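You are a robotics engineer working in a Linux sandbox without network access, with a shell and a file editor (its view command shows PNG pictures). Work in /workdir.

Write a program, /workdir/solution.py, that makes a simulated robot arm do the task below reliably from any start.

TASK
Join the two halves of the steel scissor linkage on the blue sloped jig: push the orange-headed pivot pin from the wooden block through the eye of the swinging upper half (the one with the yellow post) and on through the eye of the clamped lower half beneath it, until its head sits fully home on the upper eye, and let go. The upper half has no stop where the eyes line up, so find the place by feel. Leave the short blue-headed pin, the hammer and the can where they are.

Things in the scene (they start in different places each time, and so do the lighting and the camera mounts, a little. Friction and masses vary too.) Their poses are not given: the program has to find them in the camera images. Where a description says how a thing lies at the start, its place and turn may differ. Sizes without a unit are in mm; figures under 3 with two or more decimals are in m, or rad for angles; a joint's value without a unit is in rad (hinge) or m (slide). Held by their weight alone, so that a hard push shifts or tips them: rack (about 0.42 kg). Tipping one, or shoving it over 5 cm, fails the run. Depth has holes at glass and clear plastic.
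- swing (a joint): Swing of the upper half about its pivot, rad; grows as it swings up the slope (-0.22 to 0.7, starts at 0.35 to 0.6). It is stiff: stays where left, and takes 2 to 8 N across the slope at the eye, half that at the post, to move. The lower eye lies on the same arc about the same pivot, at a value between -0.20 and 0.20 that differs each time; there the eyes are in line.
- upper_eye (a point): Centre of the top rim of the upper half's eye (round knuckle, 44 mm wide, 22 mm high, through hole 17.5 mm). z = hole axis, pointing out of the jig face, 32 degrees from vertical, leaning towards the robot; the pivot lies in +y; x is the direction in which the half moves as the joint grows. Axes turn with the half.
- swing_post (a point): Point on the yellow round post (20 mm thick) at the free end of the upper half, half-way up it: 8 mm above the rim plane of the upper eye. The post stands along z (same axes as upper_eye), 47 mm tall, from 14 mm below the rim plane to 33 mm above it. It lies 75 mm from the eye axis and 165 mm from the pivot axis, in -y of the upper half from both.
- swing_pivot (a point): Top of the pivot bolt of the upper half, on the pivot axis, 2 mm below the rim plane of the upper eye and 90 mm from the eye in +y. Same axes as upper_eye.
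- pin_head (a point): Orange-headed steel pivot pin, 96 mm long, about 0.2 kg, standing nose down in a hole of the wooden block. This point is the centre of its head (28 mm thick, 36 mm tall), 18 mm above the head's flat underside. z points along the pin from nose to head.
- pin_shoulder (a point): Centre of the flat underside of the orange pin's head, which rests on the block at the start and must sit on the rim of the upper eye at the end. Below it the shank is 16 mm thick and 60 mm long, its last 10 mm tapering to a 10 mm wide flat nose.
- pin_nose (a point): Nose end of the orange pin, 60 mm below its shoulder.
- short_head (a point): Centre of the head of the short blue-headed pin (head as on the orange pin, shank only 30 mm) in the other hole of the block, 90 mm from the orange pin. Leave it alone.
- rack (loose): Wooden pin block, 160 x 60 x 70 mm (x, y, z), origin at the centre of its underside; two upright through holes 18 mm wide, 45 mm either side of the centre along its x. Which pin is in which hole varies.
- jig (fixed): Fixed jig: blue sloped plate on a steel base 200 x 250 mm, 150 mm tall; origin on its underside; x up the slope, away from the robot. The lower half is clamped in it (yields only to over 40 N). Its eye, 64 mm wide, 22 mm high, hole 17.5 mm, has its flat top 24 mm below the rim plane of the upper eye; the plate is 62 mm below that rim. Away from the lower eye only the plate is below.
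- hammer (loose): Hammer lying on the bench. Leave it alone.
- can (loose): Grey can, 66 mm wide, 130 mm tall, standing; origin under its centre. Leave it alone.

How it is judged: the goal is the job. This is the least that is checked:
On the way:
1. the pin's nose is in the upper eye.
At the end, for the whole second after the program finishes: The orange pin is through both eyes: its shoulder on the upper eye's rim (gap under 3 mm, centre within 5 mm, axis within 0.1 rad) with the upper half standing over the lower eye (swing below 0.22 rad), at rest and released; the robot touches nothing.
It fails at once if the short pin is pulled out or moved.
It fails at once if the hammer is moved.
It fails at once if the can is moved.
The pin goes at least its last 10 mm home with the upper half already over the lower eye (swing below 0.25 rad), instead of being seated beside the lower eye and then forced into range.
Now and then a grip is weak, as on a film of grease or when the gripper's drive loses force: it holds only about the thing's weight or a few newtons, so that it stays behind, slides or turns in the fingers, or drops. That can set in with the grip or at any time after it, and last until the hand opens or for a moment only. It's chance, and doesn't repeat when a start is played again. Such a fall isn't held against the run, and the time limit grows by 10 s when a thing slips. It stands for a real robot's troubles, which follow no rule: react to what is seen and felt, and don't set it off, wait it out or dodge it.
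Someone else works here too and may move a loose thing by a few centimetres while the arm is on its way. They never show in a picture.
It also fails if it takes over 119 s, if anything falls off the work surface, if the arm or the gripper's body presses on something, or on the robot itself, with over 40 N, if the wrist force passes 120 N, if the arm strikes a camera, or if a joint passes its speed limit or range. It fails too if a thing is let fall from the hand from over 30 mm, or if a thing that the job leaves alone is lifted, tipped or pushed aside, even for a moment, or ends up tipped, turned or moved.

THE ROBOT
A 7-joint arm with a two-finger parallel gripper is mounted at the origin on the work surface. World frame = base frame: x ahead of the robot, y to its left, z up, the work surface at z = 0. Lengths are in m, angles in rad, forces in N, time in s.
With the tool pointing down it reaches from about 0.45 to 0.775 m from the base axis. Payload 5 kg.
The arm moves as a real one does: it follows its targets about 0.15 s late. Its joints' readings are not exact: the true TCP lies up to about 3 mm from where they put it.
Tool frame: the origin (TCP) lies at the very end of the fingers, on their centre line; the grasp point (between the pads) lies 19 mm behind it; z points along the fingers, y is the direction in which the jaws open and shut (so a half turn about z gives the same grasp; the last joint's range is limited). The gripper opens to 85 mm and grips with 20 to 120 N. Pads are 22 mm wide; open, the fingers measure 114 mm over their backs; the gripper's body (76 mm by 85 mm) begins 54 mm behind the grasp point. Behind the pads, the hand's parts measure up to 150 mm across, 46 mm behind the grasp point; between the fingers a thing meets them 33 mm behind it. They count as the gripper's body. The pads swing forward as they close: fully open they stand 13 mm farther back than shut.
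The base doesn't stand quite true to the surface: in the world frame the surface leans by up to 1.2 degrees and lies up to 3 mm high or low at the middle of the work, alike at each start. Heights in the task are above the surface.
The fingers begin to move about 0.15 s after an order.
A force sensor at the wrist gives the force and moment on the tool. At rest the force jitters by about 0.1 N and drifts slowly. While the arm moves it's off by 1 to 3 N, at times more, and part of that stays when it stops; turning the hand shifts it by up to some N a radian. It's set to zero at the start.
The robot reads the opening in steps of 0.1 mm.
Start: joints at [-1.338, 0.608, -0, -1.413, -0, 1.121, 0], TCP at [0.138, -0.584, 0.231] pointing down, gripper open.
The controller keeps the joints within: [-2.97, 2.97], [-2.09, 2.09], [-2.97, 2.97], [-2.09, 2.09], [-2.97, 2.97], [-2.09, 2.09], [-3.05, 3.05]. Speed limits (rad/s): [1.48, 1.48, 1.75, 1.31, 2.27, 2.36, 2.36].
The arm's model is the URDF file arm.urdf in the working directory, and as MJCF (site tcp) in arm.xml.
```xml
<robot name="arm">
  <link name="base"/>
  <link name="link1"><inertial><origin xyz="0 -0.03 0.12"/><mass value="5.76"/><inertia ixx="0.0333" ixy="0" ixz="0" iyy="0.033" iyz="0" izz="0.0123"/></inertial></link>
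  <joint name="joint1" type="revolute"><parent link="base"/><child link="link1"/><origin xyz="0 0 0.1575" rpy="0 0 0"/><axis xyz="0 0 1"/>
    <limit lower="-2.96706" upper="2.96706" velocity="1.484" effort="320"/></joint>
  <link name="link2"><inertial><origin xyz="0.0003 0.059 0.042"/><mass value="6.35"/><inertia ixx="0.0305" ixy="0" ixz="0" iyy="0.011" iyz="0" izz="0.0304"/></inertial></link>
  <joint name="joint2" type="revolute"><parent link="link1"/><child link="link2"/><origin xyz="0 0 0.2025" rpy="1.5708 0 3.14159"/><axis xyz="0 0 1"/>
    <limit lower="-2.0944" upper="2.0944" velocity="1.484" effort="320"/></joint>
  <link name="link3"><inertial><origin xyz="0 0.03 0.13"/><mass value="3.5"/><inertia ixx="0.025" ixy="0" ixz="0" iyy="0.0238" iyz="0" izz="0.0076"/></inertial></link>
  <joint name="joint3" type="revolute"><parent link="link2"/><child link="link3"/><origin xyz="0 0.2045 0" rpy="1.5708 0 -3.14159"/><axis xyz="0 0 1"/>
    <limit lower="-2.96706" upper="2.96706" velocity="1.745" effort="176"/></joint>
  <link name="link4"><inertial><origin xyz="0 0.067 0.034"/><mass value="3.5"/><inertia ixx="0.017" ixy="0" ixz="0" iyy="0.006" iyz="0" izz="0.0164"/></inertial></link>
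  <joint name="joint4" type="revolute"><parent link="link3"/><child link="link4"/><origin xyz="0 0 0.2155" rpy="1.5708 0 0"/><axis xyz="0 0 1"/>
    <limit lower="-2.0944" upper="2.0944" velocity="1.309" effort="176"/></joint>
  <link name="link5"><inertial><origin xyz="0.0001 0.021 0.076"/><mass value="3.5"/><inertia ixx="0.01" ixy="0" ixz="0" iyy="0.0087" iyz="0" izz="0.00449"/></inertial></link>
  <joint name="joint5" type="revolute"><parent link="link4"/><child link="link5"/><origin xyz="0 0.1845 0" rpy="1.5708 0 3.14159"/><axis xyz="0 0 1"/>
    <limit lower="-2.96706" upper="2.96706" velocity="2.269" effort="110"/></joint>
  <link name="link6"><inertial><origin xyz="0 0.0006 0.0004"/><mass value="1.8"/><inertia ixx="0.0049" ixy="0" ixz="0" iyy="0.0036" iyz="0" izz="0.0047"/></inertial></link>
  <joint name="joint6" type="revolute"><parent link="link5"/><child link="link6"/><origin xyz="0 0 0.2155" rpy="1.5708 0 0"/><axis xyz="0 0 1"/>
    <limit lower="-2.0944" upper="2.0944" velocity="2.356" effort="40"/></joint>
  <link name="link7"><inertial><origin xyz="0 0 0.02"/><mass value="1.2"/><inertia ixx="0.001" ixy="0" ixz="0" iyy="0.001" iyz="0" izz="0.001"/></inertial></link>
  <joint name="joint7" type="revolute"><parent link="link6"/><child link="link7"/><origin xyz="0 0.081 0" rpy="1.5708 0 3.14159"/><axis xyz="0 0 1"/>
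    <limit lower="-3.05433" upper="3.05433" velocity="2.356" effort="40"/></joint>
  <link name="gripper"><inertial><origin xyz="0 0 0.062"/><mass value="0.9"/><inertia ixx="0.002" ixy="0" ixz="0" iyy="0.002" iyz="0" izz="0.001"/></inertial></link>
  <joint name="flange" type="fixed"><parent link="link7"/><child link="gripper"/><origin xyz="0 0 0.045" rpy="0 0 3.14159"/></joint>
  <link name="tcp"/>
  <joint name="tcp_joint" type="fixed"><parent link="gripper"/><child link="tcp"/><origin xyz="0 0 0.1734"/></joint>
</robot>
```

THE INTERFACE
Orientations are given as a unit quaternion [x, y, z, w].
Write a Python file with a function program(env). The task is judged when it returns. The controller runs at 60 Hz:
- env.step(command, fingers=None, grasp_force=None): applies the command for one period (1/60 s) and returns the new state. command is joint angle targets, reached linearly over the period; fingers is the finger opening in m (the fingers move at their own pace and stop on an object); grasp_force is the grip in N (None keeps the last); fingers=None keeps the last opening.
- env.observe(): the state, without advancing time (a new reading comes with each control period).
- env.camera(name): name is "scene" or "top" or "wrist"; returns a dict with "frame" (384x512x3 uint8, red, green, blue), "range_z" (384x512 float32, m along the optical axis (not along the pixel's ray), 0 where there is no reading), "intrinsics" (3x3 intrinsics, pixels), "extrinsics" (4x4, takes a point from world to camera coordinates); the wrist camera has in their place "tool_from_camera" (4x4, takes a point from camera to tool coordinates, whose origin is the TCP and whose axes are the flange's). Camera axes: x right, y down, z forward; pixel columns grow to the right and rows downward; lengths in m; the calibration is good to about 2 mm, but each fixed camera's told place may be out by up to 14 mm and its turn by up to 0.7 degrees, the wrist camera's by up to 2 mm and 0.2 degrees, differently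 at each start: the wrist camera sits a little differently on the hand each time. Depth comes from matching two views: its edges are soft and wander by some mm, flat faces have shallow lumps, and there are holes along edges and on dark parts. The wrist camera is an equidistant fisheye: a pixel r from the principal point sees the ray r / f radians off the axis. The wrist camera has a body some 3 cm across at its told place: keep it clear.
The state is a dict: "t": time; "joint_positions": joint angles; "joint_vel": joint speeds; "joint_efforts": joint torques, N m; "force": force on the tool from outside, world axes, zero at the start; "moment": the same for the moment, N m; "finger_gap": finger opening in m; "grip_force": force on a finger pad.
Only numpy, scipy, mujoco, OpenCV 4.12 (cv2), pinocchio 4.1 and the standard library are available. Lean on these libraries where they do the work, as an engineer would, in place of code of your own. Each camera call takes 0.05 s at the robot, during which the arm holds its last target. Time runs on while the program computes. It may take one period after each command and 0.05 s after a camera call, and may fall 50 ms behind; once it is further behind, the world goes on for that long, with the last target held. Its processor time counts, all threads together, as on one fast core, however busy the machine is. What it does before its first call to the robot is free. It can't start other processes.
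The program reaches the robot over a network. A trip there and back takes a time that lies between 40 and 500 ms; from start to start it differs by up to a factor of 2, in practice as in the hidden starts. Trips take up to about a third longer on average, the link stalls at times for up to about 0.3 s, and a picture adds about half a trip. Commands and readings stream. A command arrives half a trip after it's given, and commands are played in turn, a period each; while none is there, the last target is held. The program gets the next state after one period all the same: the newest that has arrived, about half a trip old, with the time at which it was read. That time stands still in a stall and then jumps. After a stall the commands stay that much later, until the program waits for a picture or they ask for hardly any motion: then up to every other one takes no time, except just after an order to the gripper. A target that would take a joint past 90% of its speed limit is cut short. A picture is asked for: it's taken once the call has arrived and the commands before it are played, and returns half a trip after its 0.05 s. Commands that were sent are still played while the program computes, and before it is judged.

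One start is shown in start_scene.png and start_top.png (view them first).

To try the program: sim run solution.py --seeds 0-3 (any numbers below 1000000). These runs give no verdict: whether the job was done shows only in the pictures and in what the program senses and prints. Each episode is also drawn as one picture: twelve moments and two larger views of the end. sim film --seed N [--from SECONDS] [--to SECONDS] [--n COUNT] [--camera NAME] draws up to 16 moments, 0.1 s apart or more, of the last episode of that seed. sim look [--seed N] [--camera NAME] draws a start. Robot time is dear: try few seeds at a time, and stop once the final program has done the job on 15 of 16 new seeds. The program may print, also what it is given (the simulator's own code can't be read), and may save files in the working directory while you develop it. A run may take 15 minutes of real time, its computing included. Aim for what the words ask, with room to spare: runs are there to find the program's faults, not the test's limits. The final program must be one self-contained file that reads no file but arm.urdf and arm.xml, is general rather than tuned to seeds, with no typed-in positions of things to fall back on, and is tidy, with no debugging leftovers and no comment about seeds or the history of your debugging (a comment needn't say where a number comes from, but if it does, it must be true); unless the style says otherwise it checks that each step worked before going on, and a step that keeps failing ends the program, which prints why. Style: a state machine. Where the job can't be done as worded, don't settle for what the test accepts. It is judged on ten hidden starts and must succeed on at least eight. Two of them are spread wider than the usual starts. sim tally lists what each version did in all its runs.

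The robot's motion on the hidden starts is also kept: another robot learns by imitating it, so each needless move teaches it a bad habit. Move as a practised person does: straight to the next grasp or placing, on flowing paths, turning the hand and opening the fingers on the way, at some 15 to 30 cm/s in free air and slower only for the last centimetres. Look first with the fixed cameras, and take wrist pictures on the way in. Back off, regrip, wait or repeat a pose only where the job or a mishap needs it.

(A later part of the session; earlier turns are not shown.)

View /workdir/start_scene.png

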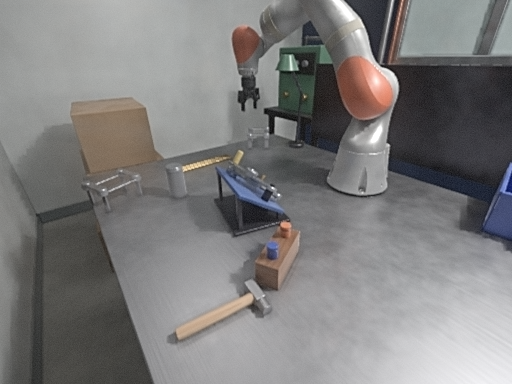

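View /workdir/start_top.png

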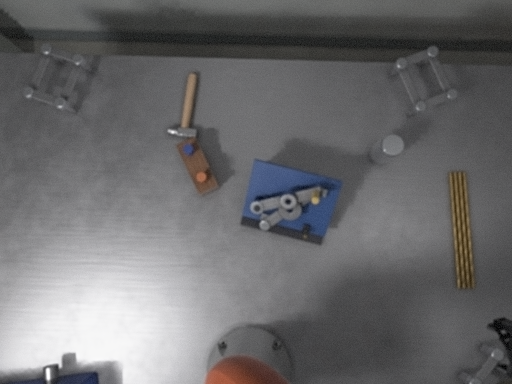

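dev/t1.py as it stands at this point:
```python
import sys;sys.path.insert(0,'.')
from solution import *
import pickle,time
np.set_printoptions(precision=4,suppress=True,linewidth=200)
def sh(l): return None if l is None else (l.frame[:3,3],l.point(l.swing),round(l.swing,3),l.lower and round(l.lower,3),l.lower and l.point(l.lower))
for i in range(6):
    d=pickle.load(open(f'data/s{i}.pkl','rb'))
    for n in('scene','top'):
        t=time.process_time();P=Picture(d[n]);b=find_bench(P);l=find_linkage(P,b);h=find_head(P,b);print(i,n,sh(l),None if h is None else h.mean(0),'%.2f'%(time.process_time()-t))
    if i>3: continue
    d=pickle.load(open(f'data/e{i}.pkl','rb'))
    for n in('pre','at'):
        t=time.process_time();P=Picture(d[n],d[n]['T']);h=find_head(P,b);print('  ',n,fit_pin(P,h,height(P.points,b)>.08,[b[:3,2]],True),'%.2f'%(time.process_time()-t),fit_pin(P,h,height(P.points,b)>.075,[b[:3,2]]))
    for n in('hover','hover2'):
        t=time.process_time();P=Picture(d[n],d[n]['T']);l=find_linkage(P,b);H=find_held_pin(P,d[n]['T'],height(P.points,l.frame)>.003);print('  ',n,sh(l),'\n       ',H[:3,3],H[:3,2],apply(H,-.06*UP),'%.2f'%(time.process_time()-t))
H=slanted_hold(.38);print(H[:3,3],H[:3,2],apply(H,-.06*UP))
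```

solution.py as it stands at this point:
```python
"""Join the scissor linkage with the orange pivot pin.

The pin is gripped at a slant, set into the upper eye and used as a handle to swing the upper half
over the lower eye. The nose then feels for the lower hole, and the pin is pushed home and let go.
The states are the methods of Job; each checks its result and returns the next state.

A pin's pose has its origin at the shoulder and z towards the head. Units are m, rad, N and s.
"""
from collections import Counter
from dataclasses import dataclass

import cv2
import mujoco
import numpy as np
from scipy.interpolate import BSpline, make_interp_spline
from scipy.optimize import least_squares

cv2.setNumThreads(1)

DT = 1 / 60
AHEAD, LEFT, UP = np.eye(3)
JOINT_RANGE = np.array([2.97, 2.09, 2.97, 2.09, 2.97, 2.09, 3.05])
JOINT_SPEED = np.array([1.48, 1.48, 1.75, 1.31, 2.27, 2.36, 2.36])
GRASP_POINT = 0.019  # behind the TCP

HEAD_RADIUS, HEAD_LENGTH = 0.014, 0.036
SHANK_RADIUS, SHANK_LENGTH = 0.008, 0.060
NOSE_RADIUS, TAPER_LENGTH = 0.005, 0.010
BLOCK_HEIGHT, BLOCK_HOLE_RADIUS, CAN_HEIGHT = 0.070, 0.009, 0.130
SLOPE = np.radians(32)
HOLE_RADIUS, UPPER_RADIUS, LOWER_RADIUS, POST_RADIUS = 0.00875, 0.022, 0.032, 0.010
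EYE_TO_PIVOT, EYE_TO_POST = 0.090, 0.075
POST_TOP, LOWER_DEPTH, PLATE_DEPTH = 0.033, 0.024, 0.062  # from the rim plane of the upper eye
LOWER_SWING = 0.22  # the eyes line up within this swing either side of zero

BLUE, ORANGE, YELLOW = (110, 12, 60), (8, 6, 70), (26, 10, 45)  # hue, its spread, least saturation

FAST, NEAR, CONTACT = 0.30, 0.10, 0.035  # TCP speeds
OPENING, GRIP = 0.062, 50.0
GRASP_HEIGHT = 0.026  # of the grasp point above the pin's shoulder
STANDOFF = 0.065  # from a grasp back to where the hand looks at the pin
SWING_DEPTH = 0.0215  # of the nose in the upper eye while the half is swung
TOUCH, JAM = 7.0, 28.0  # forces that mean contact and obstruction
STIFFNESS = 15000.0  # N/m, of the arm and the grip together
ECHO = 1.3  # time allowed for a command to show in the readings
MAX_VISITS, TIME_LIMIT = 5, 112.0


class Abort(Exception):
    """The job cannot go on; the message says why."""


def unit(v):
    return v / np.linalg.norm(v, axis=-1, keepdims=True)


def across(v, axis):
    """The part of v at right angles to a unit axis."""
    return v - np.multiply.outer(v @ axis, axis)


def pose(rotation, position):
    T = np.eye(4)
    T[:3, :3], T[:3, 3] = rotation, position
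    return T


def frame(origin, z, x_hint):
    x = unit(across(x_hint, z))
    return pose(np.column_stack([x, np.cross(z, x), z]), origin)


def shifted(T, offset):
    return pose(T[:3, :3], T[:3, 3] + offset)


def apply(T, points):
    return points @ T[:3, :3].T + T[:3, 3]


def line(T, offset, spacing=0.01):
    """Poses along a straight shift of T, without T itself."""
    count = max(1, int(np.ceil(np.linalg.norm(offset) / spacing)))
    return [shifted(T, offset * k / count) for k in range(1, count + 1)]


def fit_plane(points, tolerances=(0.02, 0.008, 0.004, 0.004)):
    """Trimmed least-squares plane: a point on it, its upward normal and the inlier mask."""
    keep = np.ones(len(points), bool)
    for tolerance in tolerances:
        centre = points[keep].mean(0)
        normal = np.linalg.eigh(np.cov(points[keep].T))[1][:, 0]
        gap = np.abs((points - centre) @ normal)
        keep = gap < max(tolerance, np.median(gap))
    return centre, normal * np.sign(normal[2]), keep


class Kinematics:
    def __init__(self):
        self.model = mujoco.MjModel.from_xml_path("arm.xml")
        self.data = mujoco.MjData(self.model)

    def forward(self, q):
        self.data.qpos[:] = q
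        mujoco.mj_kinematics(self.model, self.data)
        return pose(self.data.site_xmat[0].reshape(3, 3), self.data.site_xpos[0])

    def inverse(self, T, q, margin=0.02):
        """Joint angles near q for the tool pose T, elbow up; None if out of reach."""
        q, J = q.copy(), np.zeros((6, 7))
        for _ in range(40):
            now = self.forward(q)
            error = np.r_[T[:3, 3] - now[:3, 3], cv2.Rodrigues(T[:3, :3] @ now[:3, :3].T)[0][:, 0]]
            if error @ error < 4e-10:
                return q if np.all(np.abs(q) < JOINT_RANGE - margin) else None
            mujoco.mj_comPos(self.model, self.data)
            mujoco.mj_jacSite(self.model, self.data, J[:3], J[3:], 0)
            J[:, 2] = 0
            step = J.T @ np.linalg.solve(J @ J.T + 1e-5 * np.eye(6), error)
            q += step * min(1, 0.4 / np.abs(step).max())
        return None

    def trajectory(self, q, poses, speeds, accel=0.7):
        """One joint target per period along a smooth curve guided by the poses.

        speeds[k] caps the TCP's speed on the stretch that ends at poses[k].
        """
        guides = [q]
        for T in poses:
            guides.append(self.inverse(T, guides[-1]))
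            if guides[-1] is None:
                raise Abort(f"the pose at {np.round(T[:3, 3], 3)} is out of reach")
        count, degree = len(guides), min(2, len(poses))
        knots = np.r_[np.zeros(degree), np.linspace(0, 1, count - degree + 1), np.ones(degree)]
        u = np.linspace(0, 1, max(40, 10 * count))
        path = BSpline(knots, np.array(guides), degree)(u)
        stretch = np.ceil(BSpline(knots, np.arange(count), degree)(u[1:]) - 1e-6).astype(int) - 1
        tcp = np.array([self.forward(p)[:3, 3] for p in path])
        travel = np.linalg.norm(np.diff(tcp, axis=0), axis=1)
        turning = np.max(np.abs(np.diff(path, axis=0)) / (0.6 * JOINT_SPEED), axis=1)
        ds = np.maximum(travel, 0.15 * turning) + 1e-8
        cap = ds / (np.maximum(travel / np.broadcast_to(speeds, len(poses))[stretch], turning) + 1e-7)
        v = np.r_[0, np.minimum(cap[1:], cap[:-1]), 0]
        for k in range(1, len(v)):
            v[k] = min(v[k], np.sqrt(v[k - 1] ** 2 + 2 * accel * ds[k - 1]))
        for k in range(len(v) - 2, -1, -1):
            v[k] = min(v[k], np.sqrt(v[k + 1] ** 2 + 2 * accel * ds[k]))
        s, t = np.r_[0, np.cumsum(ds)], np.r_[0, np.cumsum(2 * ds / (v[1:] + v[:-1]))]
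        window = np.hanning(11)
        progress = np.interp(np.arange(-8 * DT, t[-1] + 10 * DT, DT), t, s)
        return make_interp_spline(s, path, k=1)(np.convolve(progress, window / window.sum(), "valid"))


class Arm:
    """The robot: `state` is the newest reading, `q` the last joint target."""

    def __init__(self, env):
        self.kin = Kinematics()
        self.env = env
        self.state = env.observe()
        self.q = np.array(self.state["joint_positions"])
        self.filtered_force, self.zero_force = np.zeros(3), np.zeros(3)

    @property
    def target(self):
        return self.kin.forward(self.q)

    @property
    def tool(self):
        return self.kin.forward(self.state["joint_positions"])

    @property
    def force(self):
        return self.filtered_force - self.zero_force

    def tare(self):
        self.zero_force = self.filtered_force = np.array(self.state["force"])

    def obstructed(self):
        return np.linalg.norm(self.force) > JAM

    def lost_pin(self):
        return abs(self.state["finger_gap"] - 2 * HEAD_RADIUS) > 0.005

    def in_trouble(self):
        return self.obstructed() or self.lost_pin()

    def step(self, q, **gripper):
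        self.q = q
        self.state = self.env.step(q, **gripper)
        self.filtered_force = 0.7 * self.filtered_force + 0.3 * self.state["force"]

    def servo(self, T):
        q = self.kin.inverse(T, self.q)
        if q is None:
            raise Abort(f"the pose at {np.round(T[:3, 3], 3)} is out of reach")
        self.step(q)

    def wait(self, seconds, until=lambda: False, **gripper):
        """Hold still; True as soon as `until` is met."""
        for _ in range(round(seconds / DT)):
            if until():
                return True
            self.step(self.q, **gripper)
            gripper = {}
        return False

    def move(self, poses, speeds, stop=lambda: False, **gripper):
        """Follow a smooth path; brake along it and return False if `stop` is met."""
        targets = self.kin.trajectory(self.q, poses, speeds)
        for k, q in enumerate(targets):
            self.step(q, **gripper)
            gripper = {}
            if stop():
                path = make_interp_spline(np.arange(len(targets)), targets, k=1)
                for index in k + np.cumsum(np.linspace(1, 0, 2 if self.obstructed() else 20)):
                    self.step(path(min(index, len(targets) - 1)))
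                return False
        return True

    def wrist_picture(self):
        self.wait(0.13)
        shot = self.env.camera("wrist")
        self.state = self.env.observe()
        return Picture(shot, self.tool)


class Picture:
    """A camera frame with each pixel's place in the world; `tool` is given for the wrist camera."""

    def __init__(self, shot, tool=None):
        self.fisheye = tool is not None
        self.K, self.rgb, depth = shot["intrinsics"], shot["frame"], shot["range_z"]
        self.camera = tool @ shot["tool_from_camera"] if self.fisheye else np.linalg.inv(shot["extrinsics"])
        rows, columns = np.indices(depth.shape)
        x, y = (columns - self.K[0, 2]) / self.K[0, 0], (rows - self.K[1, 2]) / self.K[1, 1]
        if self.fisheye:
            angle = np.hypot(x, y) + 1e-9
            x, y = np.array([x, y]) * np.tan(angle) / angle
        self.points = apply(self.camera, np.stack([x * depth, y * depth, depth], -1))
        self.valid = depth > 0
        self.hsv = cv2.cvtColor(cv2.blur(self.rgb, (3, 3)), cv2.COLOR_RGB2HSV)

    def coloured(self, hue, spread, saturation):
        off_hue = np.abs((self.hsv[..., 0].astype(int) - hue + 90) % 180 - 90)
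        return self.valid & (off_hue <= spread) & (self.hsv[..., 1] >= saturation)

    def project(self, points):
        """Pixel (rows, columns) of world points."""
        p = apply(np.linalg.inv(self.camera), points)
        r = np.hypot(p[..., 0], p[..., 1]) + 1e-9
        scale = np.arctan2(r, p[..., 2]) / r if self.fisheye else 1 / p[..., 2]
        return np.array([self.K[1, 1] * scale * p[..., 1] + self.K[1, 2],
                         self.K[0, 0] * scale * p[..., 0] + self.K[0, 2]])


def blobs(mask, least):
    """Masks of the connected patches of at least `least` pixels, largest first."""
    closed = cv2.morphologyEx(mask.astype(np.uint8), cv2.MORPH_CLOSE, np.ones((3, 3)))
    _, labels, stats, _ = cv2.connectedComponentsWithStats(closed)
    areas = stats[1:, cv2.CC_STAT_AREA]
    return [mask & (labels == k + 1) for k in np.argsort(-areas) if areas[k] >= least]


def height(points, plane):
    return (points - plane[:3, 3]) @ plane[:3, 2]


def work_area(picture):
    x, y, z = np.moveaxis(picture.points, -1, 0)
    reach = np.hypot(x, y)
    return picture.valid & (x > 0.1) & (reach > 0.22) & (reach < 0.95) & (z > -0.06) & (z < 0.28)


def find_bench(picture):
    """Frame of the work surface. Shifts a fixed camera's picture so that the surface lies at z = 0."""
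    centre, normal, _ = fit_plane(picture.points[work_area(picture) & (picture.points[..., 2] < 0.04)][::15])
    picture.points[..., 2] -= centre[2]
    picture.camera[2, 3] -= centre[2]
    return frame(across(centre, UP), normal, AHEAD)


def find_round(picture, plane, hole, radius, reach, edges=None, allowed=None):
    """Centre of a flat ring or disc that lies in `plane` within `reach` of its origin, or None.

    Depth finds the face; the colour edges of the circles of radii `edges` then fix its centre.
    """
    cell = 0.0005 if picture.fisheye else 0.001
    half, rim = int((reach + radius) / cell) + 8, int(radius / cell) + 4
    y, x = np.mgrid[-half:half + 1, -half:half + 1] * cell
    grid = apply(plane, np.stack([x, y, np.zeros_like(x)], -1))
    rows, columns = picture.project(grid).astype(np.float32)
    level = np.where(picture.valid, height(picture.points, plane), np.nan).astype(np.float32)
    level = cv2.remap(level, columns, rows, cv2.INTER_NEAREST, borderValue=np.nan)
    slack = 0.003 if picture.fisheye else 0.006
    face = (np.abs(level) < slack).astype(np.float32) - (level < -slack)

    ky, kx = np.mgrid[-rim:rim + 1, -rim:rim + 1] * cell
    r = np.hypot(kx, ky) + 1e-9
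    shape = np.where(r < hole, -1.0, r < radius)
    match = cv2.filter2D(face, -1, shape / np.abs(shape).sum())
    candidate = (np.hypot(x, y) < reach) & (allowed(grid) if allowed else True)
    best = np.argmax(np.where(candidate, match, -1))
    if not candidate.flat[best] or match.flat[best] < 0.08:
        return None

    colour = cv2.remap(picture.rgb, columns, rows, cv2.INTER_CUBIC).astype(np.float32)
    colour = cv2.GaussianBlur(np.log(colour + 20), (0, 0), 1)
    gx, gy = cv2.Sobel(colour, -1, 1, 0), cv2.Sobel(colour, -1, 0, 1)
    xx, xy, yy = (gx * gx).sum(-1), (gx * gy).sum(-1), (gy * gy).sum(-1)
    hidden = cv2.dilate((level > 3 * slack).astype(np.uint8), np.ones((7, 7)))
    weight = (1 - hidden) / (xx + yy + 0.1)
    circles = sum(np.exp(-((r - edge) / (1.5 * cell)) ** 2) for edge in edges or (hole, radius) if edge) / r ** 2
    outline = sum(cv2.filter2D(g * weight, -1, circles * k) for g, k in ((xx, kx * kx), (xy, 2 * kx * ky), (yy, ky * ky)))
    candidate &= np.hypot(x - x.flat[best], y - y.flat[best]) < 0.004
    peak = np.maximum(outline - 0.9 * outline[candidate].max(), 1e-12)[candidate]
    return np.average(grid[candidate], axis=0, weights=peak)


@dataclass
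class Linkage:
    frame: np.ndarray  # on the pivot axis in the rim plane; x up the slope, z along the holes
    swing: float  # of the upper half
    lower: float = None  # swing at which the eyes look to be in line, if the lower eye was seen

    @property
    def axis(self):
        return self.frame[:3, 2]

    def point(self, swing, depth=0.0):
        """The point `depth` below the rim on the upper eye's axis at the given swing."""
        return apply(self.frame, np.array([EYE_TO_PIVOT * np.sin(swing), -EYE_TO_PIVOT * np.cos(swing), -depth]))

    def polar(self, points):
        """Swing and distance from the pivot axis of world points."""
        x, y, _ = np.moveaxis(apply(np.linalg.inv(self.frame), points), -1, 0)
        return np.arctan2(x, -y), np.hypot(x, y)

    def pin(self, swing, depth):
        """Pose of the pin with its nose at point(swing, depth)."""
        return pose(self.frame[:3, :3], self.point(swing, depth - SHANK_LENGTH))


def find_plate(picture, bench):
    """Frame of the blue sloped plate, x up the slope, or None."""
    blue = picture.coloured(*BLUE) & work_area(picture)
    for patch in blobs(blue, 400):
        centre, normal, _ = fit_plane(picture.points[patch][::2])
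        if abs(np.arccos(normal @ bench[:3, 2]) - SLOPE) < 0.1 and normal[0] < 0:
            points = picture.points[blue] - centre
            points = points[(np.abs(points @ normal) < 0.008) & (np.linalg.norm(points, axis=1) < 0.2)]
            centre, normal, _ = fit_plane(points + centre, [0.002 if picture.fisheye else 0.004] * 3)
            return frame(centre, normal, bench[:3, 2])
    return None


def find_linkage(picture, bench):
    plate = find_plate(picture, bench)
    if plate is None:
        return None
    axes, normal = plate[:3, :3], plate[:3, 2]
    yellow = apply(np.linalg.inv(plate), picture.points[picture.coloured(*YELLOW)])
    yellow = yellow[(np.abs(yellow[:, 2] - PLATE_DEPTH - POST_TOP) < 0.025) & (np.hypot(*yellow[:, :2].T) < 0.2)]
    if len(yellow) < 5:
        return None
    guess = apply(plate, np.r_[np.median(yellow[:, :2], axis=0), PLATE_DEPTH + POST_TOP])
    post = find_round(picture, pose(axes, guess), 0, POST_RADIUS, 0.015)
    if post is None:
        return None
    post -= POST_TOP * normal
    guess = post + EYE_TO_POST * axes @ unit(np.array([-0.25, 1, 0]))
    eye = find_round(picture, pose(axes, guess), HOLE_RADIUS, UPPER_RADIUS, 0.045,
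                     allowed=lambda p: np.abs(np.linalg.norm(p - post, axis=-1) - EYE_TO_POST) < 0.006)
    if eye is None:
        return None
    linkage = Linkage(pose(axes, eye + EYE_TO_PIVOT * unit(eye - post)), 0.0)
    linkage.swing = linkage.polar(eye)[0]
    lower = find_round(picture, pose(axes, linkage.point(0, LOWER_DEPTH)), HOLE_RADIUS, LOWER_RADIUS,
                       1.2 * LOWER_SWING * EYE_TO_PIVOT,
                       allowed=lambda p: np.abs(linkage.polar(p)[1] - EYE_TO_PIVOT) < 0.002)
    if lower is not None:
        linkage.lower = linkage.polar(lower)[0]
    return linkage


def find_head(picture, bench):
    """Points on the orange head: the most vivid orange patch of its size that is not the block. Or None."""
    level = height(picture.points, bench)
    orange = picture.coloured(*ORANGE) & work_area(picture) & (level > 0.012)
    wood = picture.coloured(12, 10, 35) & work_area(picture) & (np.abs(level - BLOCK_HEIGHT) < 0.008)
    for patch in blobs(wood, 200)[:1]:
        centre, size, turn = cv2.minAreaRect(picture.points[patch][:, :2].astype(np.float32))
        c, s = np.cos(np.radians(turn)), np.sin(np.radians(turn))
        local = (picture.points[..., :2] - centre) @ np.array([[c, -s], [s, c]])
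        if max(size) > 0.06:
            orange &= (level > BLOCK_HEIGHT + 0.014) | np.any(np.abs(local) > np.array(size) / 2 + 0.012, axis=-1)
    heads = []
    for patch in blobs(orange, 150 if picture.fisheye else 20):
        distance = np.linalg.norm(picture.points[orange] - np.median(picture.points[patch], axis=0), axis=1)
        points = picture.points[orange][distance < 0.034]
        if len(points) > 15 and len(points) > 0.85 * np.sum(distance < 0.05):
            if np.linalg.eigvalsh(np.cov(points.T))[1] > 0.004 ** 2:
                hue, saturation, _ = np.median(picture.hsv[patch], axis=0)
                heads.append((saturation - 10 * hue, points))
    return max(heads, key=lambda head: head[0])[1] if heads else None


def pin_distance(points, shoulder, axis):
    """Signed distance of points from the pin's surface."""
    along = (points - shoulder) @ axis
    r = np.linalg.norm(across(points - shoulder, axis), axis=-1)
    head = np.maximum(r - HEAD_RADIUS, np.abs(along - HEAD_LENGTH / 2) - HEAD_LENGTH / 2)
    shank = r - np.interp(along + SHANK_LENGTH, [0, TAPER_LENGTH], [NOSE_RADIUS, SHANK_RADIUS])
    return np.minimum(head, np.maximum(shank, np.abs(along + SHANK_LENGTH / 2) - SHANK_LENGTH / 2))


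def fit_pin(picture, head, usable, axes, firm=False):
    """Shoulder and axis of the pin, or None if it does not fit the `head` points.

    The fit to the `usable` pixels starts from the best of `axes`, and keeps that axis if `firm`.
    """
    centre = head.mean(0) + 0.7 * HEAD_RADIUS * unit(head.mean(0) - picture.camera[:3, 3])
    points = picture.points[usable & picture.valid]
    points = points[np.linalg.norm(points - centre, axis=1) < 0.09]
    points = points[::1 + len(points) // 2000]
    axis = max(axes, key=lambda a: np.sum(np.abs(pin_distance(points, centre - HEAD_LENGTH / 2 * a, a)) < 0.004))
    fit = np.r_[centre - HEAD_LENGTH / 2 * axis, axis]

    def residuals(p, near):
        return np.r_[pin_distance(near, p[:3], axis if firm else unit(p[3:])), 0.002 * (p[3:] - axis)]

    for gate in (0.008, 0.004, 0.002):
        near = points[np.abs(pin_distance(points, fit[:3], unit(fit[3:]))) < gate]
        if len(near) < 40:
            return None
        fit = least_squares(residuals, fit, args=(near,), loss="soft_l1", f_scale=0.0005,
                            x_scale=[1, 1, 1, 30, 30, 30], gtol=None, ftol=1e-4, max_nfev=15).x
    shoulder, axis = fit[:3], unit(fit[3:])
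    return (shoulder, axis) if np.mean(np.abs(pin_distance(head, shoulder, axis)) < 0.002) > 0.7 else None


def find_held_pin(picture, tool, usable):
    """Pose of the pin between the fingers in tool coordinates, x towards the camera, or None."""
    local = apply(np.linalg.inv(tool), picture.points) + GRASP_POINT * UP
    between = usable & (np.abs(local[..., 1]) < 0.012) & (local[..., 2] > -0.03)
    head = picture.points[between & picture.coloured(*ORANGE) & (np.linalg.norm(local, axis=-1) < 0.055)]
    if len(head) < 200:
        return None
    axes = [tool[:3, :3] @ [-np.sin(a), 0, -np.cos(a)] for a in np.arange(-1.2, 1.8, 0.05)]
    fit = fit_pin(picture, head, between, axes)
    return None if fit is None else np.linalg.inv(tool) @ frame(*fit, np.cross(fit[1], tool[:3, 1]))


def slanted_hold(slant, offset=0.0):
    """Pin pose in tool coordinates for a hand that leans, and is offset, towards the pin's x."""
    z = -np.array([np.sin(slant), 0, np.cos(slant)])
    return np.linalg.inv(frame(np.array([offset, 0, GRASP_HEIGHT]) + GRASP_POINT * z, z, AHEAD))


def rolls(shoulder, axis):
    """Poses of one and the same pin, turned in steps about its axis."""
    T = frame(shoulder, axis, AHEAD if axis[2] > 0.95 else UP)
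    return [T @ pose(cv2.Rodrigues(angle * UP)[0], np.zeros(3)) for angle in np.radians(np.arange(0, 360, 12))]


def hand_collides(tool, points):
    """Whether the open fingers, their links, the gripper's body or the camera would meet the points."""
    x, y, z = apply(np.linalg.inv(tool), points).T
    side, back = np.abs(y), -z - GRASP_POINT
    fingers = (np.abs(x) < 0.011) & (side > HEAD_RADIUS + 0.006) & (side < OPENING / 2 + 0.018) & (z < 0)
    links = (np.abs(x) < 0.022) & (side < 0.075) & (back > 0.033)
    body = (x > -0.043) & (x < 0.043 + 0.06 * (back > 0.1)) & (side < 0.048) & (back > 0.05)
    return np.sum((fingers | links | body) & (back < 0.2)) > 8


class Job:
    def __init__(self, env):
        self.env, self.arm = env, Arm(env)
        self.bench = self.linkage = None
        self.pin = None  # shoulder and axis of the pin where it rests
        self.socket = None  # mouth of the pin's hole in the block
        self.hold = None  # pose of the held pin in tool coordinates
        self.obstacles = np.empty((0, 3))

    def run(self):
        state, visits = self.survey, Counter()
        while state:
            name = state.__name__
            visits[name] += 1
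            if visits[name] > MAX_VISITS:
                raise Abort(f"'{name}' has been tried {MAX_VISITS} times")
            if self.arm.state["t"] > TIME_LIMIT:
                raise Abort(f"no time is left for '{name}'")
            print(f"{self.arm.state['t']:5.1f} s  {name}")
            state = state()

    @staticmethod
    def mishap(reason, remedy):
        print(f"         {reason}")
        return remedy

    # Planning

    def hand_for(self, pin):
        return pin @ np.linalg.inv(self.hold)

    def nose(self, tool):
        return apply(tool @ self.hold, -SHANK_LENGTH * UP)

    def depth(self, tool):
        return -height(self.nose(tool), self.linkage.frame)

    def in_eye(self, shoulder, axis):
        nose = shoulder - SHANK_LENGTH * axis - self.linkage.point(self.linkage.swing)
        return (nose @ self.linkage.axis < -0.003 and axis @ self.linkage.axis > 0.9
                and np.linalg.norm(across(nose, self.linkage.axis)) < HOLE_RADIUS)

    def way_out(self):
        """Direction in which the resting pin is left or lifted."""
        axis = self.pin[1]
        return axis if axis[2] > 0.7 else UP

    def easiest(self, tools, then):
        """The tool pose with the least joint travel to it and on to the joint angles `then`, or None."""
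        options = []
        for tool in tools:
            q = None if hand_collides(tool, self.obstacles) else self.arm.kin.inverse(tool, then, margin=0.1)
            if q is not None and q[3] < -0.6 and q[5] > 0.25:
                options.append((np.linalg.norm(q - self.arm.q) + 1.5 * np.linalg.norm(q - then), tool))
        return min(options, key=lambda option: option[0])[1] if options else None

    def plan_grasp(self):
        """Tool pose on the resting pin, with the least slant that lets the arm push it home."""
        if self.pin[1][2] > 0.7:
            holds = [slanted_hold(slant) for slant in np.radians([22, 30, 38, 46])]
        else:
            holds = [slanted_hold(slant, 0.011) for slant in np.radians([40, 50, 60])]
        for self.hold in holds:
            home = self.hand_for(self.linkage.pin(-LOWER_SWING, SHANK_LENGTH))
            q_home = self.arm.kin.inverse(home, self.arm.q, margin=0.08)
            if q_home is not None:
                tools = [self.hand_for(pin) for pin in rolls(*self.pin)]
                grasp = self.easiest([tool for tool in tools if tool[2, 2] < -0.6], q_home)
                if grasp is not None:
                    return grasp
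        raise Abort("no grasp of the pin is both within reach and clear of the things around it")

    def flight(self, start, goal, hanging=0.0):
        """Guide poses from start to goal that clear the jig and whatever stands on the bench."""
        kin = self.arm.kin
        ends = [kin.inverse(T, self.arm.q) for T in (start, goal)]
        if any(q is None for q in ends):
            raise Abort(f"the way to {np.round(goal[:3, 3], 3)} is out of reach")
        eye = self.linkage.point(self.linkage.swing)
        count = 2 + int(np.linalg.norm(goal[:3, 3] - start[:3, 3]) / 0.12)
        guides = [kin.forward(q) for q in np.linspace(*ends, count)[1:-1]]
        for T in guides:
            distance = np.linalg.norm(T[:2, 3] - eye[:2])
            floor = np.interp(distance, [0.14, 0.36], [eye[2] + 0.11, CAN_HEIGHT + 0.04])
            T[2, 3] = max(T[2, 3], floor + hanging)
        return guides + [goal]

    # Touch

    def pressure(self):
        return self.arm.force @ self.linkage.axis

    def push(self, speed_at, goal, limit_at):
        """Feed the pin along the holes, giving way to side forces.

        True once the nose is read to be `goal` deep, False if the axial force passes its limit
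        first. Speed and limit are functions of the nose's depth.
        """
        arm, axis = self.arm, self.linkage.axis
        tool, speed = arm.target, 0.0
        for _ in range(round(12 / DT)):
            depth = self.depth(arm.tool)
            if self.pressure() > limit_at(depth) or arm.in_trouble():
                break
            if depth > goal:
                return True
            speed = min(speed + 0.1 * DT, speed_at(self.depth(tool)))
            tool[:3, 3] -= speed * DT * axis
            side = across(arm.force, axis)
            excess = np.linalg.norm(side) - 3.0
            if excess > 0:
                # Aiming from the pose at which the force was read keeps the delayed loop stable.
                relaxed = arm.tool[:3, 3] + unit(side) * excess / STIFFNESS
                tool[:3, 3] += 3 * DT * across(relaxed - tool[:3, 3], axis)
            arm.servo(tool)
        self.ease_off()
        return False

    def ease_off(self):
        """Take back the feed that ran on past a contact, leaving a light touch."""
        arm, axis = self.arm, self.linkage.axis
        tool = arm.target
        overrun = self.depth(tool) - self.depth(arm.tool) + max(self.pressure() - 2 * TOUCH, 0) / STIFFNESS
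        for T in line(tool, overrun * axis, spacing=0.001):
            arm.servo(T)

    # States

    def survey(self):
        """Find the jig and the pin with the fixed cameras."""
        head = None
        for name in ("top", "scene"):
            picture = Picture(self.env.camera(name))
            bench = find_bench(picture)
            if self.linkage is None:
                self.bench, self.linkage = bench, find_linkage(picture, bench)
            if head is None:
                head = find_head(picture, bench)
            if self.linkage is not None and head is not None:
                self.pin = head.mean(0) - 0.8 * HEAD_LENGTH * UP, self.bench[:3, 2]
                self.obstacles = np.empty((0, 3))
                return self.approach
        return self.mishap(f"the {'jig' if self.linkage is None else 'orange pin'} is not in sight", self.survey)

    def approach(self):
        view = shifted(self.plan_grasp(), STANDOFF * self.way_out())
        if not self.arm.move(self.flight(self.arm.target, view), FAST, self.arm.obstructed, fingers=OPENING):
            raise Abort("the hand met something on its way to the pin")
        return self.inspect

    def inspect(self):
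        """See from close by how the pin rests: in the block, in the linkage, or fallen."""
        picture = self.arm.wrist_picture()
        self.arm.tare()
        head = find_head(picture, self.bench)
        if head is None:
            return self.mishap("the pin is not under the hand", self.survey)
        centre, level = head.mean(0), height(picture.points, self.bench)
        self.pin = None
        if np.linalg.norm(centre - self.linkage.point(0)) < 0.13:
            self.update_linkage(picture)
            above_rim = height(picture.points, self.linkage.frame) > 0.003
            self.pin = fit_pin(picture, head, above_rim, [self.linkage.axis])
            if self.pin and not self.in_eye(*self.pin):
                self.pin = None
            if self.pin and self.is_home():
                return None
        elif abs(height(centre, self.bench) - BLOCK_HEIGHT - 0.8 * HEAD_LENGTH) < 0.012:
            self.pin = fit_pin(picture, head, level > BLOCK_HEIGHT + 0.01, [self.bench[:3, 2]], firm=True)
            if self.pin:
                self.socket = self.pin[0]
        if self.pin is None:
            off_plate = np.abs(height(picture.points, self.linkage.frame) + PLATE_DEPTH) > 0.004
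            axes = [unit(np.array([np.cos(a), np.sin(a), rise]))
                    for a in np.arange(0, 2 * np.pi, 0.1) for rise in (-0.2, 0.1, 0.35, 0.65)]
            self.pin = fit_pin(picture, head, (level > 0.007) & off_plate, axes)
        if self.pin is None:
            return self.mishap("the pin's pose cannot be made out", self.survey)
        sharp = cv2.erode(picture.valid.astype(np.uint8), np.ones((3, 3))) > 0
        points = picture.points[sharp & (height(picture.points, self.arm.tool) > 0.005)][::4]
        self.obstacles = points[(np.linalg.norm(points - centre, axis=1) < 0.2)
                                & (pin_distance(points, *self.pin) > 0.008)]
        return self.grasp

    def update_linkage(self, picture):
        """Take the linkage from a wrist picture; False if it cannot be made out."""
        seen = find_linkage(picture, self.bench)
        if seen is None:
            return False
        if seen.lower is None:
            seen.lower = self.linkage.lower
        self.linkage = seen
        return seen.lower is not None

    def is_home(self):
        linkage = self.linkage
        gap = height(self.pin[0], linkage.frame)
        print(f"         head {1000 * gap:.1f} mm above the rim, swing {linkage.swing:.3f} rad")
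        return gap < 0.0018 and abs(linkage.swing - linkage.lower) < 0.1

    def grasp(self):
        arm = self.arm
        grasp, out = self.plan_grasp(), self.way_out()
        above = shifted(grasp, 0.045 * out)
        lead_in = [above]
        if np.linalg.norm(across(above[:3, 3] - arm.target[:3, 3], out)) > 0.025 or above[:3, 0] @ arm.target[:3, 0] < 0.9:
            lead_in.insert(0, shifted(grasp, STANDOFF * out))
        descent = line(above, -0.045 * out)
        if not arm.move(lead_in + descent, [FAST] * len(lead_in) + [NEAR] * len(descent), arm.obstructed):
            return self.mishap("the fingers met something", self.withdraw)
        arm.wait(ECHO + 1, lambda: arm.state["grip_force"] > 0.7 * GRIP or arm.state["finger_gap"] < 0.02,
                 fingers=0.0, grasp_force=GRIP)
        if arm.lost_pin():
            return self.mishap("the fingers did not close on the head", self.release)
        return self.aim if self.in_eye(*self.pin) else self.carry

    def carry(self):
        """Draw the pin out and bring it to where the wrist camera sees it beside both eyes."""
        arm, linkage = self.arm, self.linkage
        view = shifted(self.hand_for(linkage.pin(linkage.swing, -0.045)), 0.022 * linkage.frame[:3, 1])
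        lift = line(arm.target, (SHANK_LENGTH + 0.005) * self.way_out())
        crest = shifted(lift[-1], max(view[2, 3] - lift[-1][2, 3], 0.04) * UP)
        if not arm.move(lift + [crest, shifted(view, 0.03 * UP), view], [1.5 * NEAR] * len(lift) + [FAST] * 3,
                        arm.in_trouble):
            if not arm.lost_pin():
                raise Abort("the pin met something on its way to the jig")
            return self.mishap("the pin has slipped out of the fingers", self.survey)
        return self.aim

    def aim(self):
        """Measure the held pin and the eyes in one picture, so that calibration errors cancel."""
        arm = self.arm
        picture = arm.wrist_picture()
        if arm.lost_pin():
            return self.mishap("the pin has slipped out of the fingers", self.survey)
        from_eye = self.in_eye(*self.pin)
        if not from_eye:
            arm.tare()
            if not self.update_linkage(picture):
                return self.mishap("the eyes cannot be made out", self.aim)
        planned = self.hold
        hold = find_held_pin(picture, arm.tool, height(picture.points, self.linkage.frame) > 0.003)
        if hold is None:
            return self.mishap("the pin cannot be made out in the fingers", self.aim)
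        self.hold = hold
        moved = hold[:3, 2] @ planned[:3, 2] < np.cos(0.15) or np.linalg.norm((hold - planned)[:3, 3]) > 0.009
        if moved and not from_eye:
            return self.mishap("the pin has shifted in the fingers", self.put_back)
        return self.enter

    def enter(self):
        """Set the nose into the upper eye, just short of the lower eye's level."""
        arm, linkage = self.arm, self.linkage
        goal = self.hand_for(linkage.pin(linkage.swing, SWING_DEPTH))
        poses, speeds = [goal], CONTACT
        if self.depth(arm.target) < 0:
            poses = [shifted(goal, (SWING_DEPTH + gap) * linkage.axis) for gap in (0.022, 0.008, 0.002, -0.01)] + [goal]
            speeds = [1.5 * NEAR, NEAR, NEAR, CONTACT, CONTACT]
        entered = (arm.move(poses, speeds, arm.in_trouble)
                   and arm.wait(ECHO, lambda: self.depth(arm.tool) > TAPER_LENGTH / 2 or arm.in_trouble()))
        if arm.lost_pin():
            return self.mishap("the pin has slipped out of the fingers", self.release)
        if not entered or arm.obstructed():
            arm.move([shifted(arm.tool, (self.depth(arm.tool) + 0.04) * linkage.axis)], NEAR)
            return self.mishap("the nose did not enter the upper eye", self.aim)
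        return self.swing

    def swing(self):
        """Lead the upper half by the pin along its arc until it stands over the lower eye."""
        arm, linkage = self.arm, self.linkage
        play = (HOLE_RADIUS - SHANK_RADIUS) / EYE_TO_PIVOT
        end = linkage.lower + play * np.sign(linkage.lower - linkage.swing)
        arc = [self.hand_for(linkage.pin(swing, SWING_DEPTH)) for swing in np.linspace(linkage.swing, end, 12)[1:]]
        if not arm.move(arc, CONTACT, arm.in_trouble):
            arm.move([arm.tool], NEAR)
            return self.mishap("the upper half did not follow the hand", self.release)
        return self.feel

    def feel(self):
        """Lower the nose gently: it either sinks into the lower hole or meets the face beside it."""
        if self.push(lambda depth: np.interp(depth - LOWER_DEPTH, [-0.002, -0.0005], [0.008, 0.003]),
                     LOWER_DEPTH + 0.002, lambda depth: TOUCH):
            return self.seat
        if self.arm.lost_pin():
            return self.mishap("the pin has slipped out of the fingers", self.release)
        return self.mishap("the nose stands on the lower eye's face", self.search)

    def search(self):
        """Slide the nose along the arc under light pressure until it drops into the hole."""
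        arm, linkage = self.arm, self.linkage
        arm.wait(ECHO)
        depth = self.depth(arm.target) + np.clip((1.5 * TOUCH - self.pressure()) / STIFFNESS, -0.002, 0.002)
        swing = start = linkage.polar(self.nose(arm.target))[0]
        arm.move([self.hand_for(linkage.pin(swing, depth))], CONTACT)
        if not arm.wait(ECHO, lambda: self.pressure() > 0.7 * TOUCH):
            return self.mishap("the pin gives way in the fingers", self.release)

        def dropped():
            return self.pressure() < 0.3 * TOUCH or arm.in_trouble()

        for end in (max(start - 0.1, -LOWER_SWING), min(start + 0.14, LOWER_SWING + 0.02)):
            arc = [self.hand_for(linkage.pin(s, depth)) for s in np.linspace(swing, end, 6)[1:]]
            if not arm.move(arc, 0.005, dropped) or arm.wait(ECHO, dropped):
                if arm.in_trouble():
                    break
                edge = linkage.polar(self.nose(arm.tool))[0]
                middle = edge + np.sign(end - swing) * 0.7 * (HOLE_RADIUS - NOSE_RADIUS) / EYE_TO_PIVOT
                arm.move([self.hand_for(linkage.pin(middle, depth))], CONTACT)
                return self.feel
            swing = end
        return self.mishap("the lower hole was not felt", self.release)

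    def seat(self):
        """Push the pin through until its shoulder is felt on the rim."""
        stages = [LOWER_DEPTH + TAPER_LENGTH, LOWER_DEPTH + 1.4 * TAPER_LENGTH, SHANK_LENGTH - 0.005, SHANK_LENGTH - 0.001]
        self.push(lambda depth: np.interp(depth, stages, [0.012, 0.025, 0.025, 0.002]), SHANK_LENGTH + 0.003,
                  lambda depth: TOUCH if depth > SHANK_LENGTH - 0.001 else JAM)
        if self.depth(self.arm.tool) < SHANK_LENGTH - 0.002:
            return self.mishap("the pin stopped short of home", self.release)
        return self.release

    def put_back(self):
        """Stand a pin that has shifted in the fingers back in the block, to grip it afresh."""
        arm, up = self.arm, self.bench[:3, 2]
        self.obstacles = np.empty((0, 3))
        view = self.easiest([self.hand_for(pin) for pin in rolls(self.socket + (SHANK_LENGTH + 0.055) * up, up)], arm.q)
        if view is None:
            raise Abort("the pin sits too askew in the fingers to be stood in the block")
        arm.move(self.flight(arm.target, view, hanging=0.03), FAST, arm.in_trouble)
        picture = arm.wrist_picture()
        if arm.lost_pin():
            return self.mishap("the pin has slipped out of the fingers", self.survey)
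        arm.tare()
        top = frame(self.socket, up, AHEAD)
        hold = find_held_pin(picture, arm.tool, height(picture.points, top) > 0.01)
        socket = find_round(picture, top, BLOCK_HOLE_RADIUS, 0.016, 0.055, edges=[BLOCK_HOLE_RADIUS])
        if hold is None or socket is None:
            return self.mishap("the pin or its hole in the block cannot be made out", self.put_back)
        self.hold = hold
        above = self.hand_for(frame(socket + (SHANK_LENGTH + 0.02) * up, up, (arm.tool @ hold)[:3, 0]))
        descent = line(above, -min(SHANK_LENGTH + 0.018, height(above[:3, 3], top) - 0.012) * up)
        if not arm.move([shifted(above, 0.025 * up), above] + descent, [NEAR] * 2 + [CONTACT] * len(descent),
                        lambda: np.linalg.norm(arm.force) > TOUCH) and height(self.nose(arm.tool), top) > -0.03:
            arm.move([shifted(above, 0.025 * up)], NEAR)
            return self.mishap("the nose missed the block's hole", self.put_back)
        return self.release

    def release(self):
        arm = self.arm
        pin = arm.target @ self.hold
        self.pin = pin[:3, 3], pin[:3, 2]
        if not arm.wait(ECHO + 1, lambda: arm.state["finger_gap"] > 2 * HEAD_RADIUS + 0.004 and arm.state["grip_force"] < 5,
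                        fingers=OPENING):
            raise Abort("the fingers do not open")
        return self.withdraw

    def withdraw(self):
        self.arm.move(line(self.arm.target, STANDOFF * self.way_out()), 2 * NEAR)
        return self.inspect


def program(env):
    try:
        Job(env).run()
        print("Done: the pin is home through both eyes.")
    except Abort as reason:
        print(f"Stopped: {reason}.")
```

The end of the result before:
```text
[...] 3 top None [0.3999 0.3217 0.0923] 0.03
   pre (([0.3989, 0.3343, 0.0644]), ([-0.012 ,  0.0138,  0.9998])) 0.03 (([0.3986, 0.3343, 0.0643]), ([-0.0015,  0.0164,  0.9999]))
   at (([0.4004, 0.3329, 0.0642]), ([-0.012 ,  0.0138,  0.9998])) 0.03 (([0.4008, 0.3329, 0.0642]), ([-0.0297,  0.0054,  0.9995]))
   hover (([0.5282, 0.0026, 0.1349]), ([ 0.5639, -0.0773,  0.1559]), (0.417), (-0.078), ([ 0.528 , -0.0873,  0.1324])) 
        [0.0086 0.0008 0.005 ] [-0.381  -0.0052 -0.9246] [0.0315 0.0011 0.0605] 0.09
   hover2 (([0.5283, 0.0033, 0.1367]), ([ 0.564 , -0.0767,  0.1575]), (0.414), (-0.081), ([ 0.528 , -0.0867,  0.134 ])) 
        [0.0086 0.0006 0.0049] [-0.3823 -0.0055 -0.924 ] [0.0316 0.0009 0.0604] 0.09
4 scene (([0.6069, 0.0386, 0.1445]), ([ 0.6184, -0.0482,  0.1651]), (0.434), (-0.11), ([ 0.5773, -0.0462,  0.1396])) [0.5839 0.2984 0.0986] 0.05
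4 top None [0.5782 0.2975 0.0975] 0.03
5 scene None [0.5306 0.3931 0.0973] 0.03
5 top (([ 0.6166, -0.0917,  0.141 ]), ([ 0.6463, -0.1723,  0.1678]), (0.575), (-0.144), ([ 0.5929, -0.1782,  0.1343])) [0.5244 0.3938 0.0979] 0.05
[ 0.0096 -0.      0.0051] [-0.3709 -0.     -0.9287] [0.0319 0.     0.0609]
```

```bash
cd /workdir; python - <<'E'
s=open('solution.py').read()
def r(a,b):
    global s
    assert s.count(a)==1,a
    s=s.replace(a,b)
r("self.wait(0.13)","self.wait(SETTLE)")
r("MAX_VISITS, TIME","SETTLE = 0.33  # time the arm needs to come to rest for a picture\nMAX_VISITS, TIME")
r("0, POST_RADIUS, 0.015)\n","0, POST_RADIUS, 0.015) if picture.fisheye else guess\n")
r('''    picture.points[..., 2] -= centre[2]
    picture.camera[2, 3] -= centre[2]
    return frame(across(centre, UP), normal, AHEAD)''','''    if not picture.fisheye:
        picture.points[..., 2] -= centre[2]
        picture.camera[2, 3] -= centre[2]
        centre[2] = 0
    return frame(centre, normal, AHEAD)''')
r('''        self.arm.tare()
        head = find_head''','''        self.arm.tare()
        self.bench = find_bench(picture)
        head = find_head''')
open('solution.py','w').write(s)
E
cat > dev/wrap.py <<'E'

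# ---- development wrapper
import pickle as _pk, traceback as _tb
class _Env:
    def __init__(s,e): s.e=e;s.D={'log':[],'pics':[]};s.name='';s.job=None;s.n=Counter();s.k=0
    def observe(s): return s.e.observe()
    def step(s,q,**k):
        s.k+=1;k=_grip(s,k)
        r=s.e.step(q,**k);j=s.job
        s.D['log'].append((s.name,q.copy(),r,j.hold,j.linkage and dict(vars(j.linkage)),j.arm.zero_force));return r
    def camera(s,n):
        c=s.e.camera(n);s.D['pics'].append((s.name,n,c,s.e.observe()));return c
def _grip(s,k): return k
def _enter(s): pass
def program(env):
    e=_Env(env);j=e.job=Job(e)
    for nm in 'survey approach inspect grasp carry aim enter swing feel search seat put_back release withdraw'.split():
        def mk(f,nm):
            def g():
                e.name=nm;e.n[nm]+=1;e.k=0;_enter(e);return f()
            g.__name__=nm;return g
        setattr(j,nm,mk(getattr(j,nm),nm))
    try: j.run();print('DONE',env.observe()['t'])
    except Abort as a: print('ABORT',a)
    except Exception: print(_tb.format_exc())
    tag='%08d'%int(abs(e.D['pics'][0][2]['extrinsics'][0,3])*1e8);print('tag',tag)
    _pk.dump(e.D,open('/workdir/data/r%s.pkl'%tag,'wb'))
E
cat > dev/go.sh <<'E'
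cd /workdir; cat solution.py dev/wrap.py $2 > dev/run.py; sim run dev/run.py --seeds $1 | python dev/short.py
E
cat > dev/short.py <<'E'
import sys,re
t=sys.stdin.read()
t=re.sub(r'\n +([\d.]+) s  (\w+)',r' \2@\1',t);t=re.sub(r'peaks \(.*?\):','',t);print(t)
E
cat > dev/lg.py <<'E'
import sys;sys.path.insert(0,'.')
from solution import *
import pickle
np.set_printoptions(precision=1,suppress=True,linewidth=200,floatmode='fixed')
D=pickle.load(open(f'data/r{sys.argv[1]}.pkl','rb'));kin=Kinematics()
t0,t1,st=float(sys.argv[2]),float(sys.argv[3]),int(sys.argv[4])
for n,q,s,H,l,z in D['log'][::st]:
    if not t0<=s['t']<=t1: continue
    L=Linkage(**l)
    def f(q):
        p=apply(kin.forward(q)@H,-.06*UP);a,r=L.polar(p);return np.array([(a-L.lower)*90,r*1e3-90,-height(p,L.frame)*1e3])
    print('%.2f %-8s'%(s['t'],n),f(q),f(s['joint_positions']),(s['force']-z)@L.frame[:3,:3],'%.1f %.0f'%(s['finger_gap']*1e3,s['grip_force']))
E
OMP_NUM_THREADS=1 python dev/t1.py | sed 's/array//g;s/np.float64//g' | grep -E '^[0-9]'; bash dev/go.sh 0-1
```

```text
0 scene (([0.5188, 0.0625, 0.1506]), ([ 0.5398, -0.0228,  0.17  ]), (0.422), (-0.192), ([ 0.4936, -0.0234,  0.1413])) [0.6243 0.2762 0.0996] 0.05
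0 top (([0.51  , 0.0454, 0.1387]), ([ 0.5452, -0.0325,  0.1667]), (0.609), (0.005), ([ 0.5007, -0.0441,  0.1392])) [0.6392 0.2766 0.1   ] 0.04
1 scene None [0.4051 0.1905 0.0944] 0.02
1 top (([ 0.4958, -0.0416,  0.138 ]), ([ 0.5512, -0.1089,  0.1607]), (0.484), (0.195), ([ 0.5338, -0.1227,  0.1474])) [0.3831 0.2086 0.0986] 0.04
2 scene (([0.5706, 0.0972, 0.1428]), ([0.5742, 0.0086, 0.1586]), (0.345), (-0.142), ([0.5379, 0.0137, 0.1352])) [0.5961 0.3255 0.1002] 0.04
2 top (([0.5738, 0.0821, 0.1388]), ([ 0.5849, -0.0048,  0.1596]), (0.437), (-0.119), ([ 0.5435, -0.0025,  0.1329])) [0.6101 0.3169 0.0997] 0.04
3 scene None [0.405  0.3368 0.0952] 0.02
3 top (([ 0.53  , -0.0044,  0.1392]), ([ 0.5659, -0.0844,  0.1598]), (0.42), (-0.075), ([ 0.5296, -0.0944,  0.1369])) [0.3999 0.3217 0.0923] 0.04
4 scene (([0.6052, 0.037 , 0.1437]), ([ 0.6176, -0.0496,  0.1648]), (0.446), (-0.105), ([ 0.576 , -0.048 ,  0.1391])) [0.5839 0.2984 0.0986] 0.04
4 top (([0.5918, 0.0278, 0.1385]), ([ 0.6087, -0.0569,  0.1637]), (0.538), (-0.136), ([ 0.5583, -0.0555,  0.132 ])) [0.5782 0.2975 0.0975] 0.04
5 scene (([ 0.6272, -0.0887,  0.1433]), ([ 0.6578, -0.1691,  0.1697]), (0.557), (-0.127), ([ 0.6068, -0.1762,  0.1381])) [0.5306 0.3931 0.0973] 0.04
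5 top (([ 0.6161, -0.092 ,  0.1408]), ([ 0.6464, -0.1722,  0.1678]), (0.583), (-0.143), ([ 0.5925, -0.1785,  0.1341])) [0.5244 0.3938 0.0979] 0.04
seed 0: ran (28.27 s, 0.35 s of it while the program computed)
   {'wrist_N': 41.92, 'joint_speed': 0.48}
  printed: survey@0.0 approach@0.0 inspect@5.1 grasp@6.0 carry@7.9 aim@10.3 enter@11.3 swing@12.8 feel@14.5
             the nose stands on the lower eye's face search@16.4 feel@20.3 seat@20.3 release@24.3 withdraw@24.9 inspect@25.7
             head -0.6 mm above the rim, swing 0.001 rad
    DONE 26.7833
    tag 01317985
seed 1: ran (28.1 s, 0.34 s of it while the program computed)
   {'wrist_N': 47.86, 'joint_speed': 0.51}
  printed: survey@0.0 approach@0.0 inspect@4.6 grasp@5.7 carry@7.7 aim@10.1 enter@11.2 swing@13.1 feel@14.0
             the nose stands on the lower eye's face search@15.5 feel@19.3 seat@20.4 release@23.7 withdraw@24.5 inspect@25.2
             head 0.0 mm above the rim, swing 0.184 rad
    DONE 26.55
    tag 01519358
seed 0 drawn, picture: /workdir/pics/film_12_0.png
seed 1 drawn, picture: /workdir/pics/film_12_1.png
2 run
```

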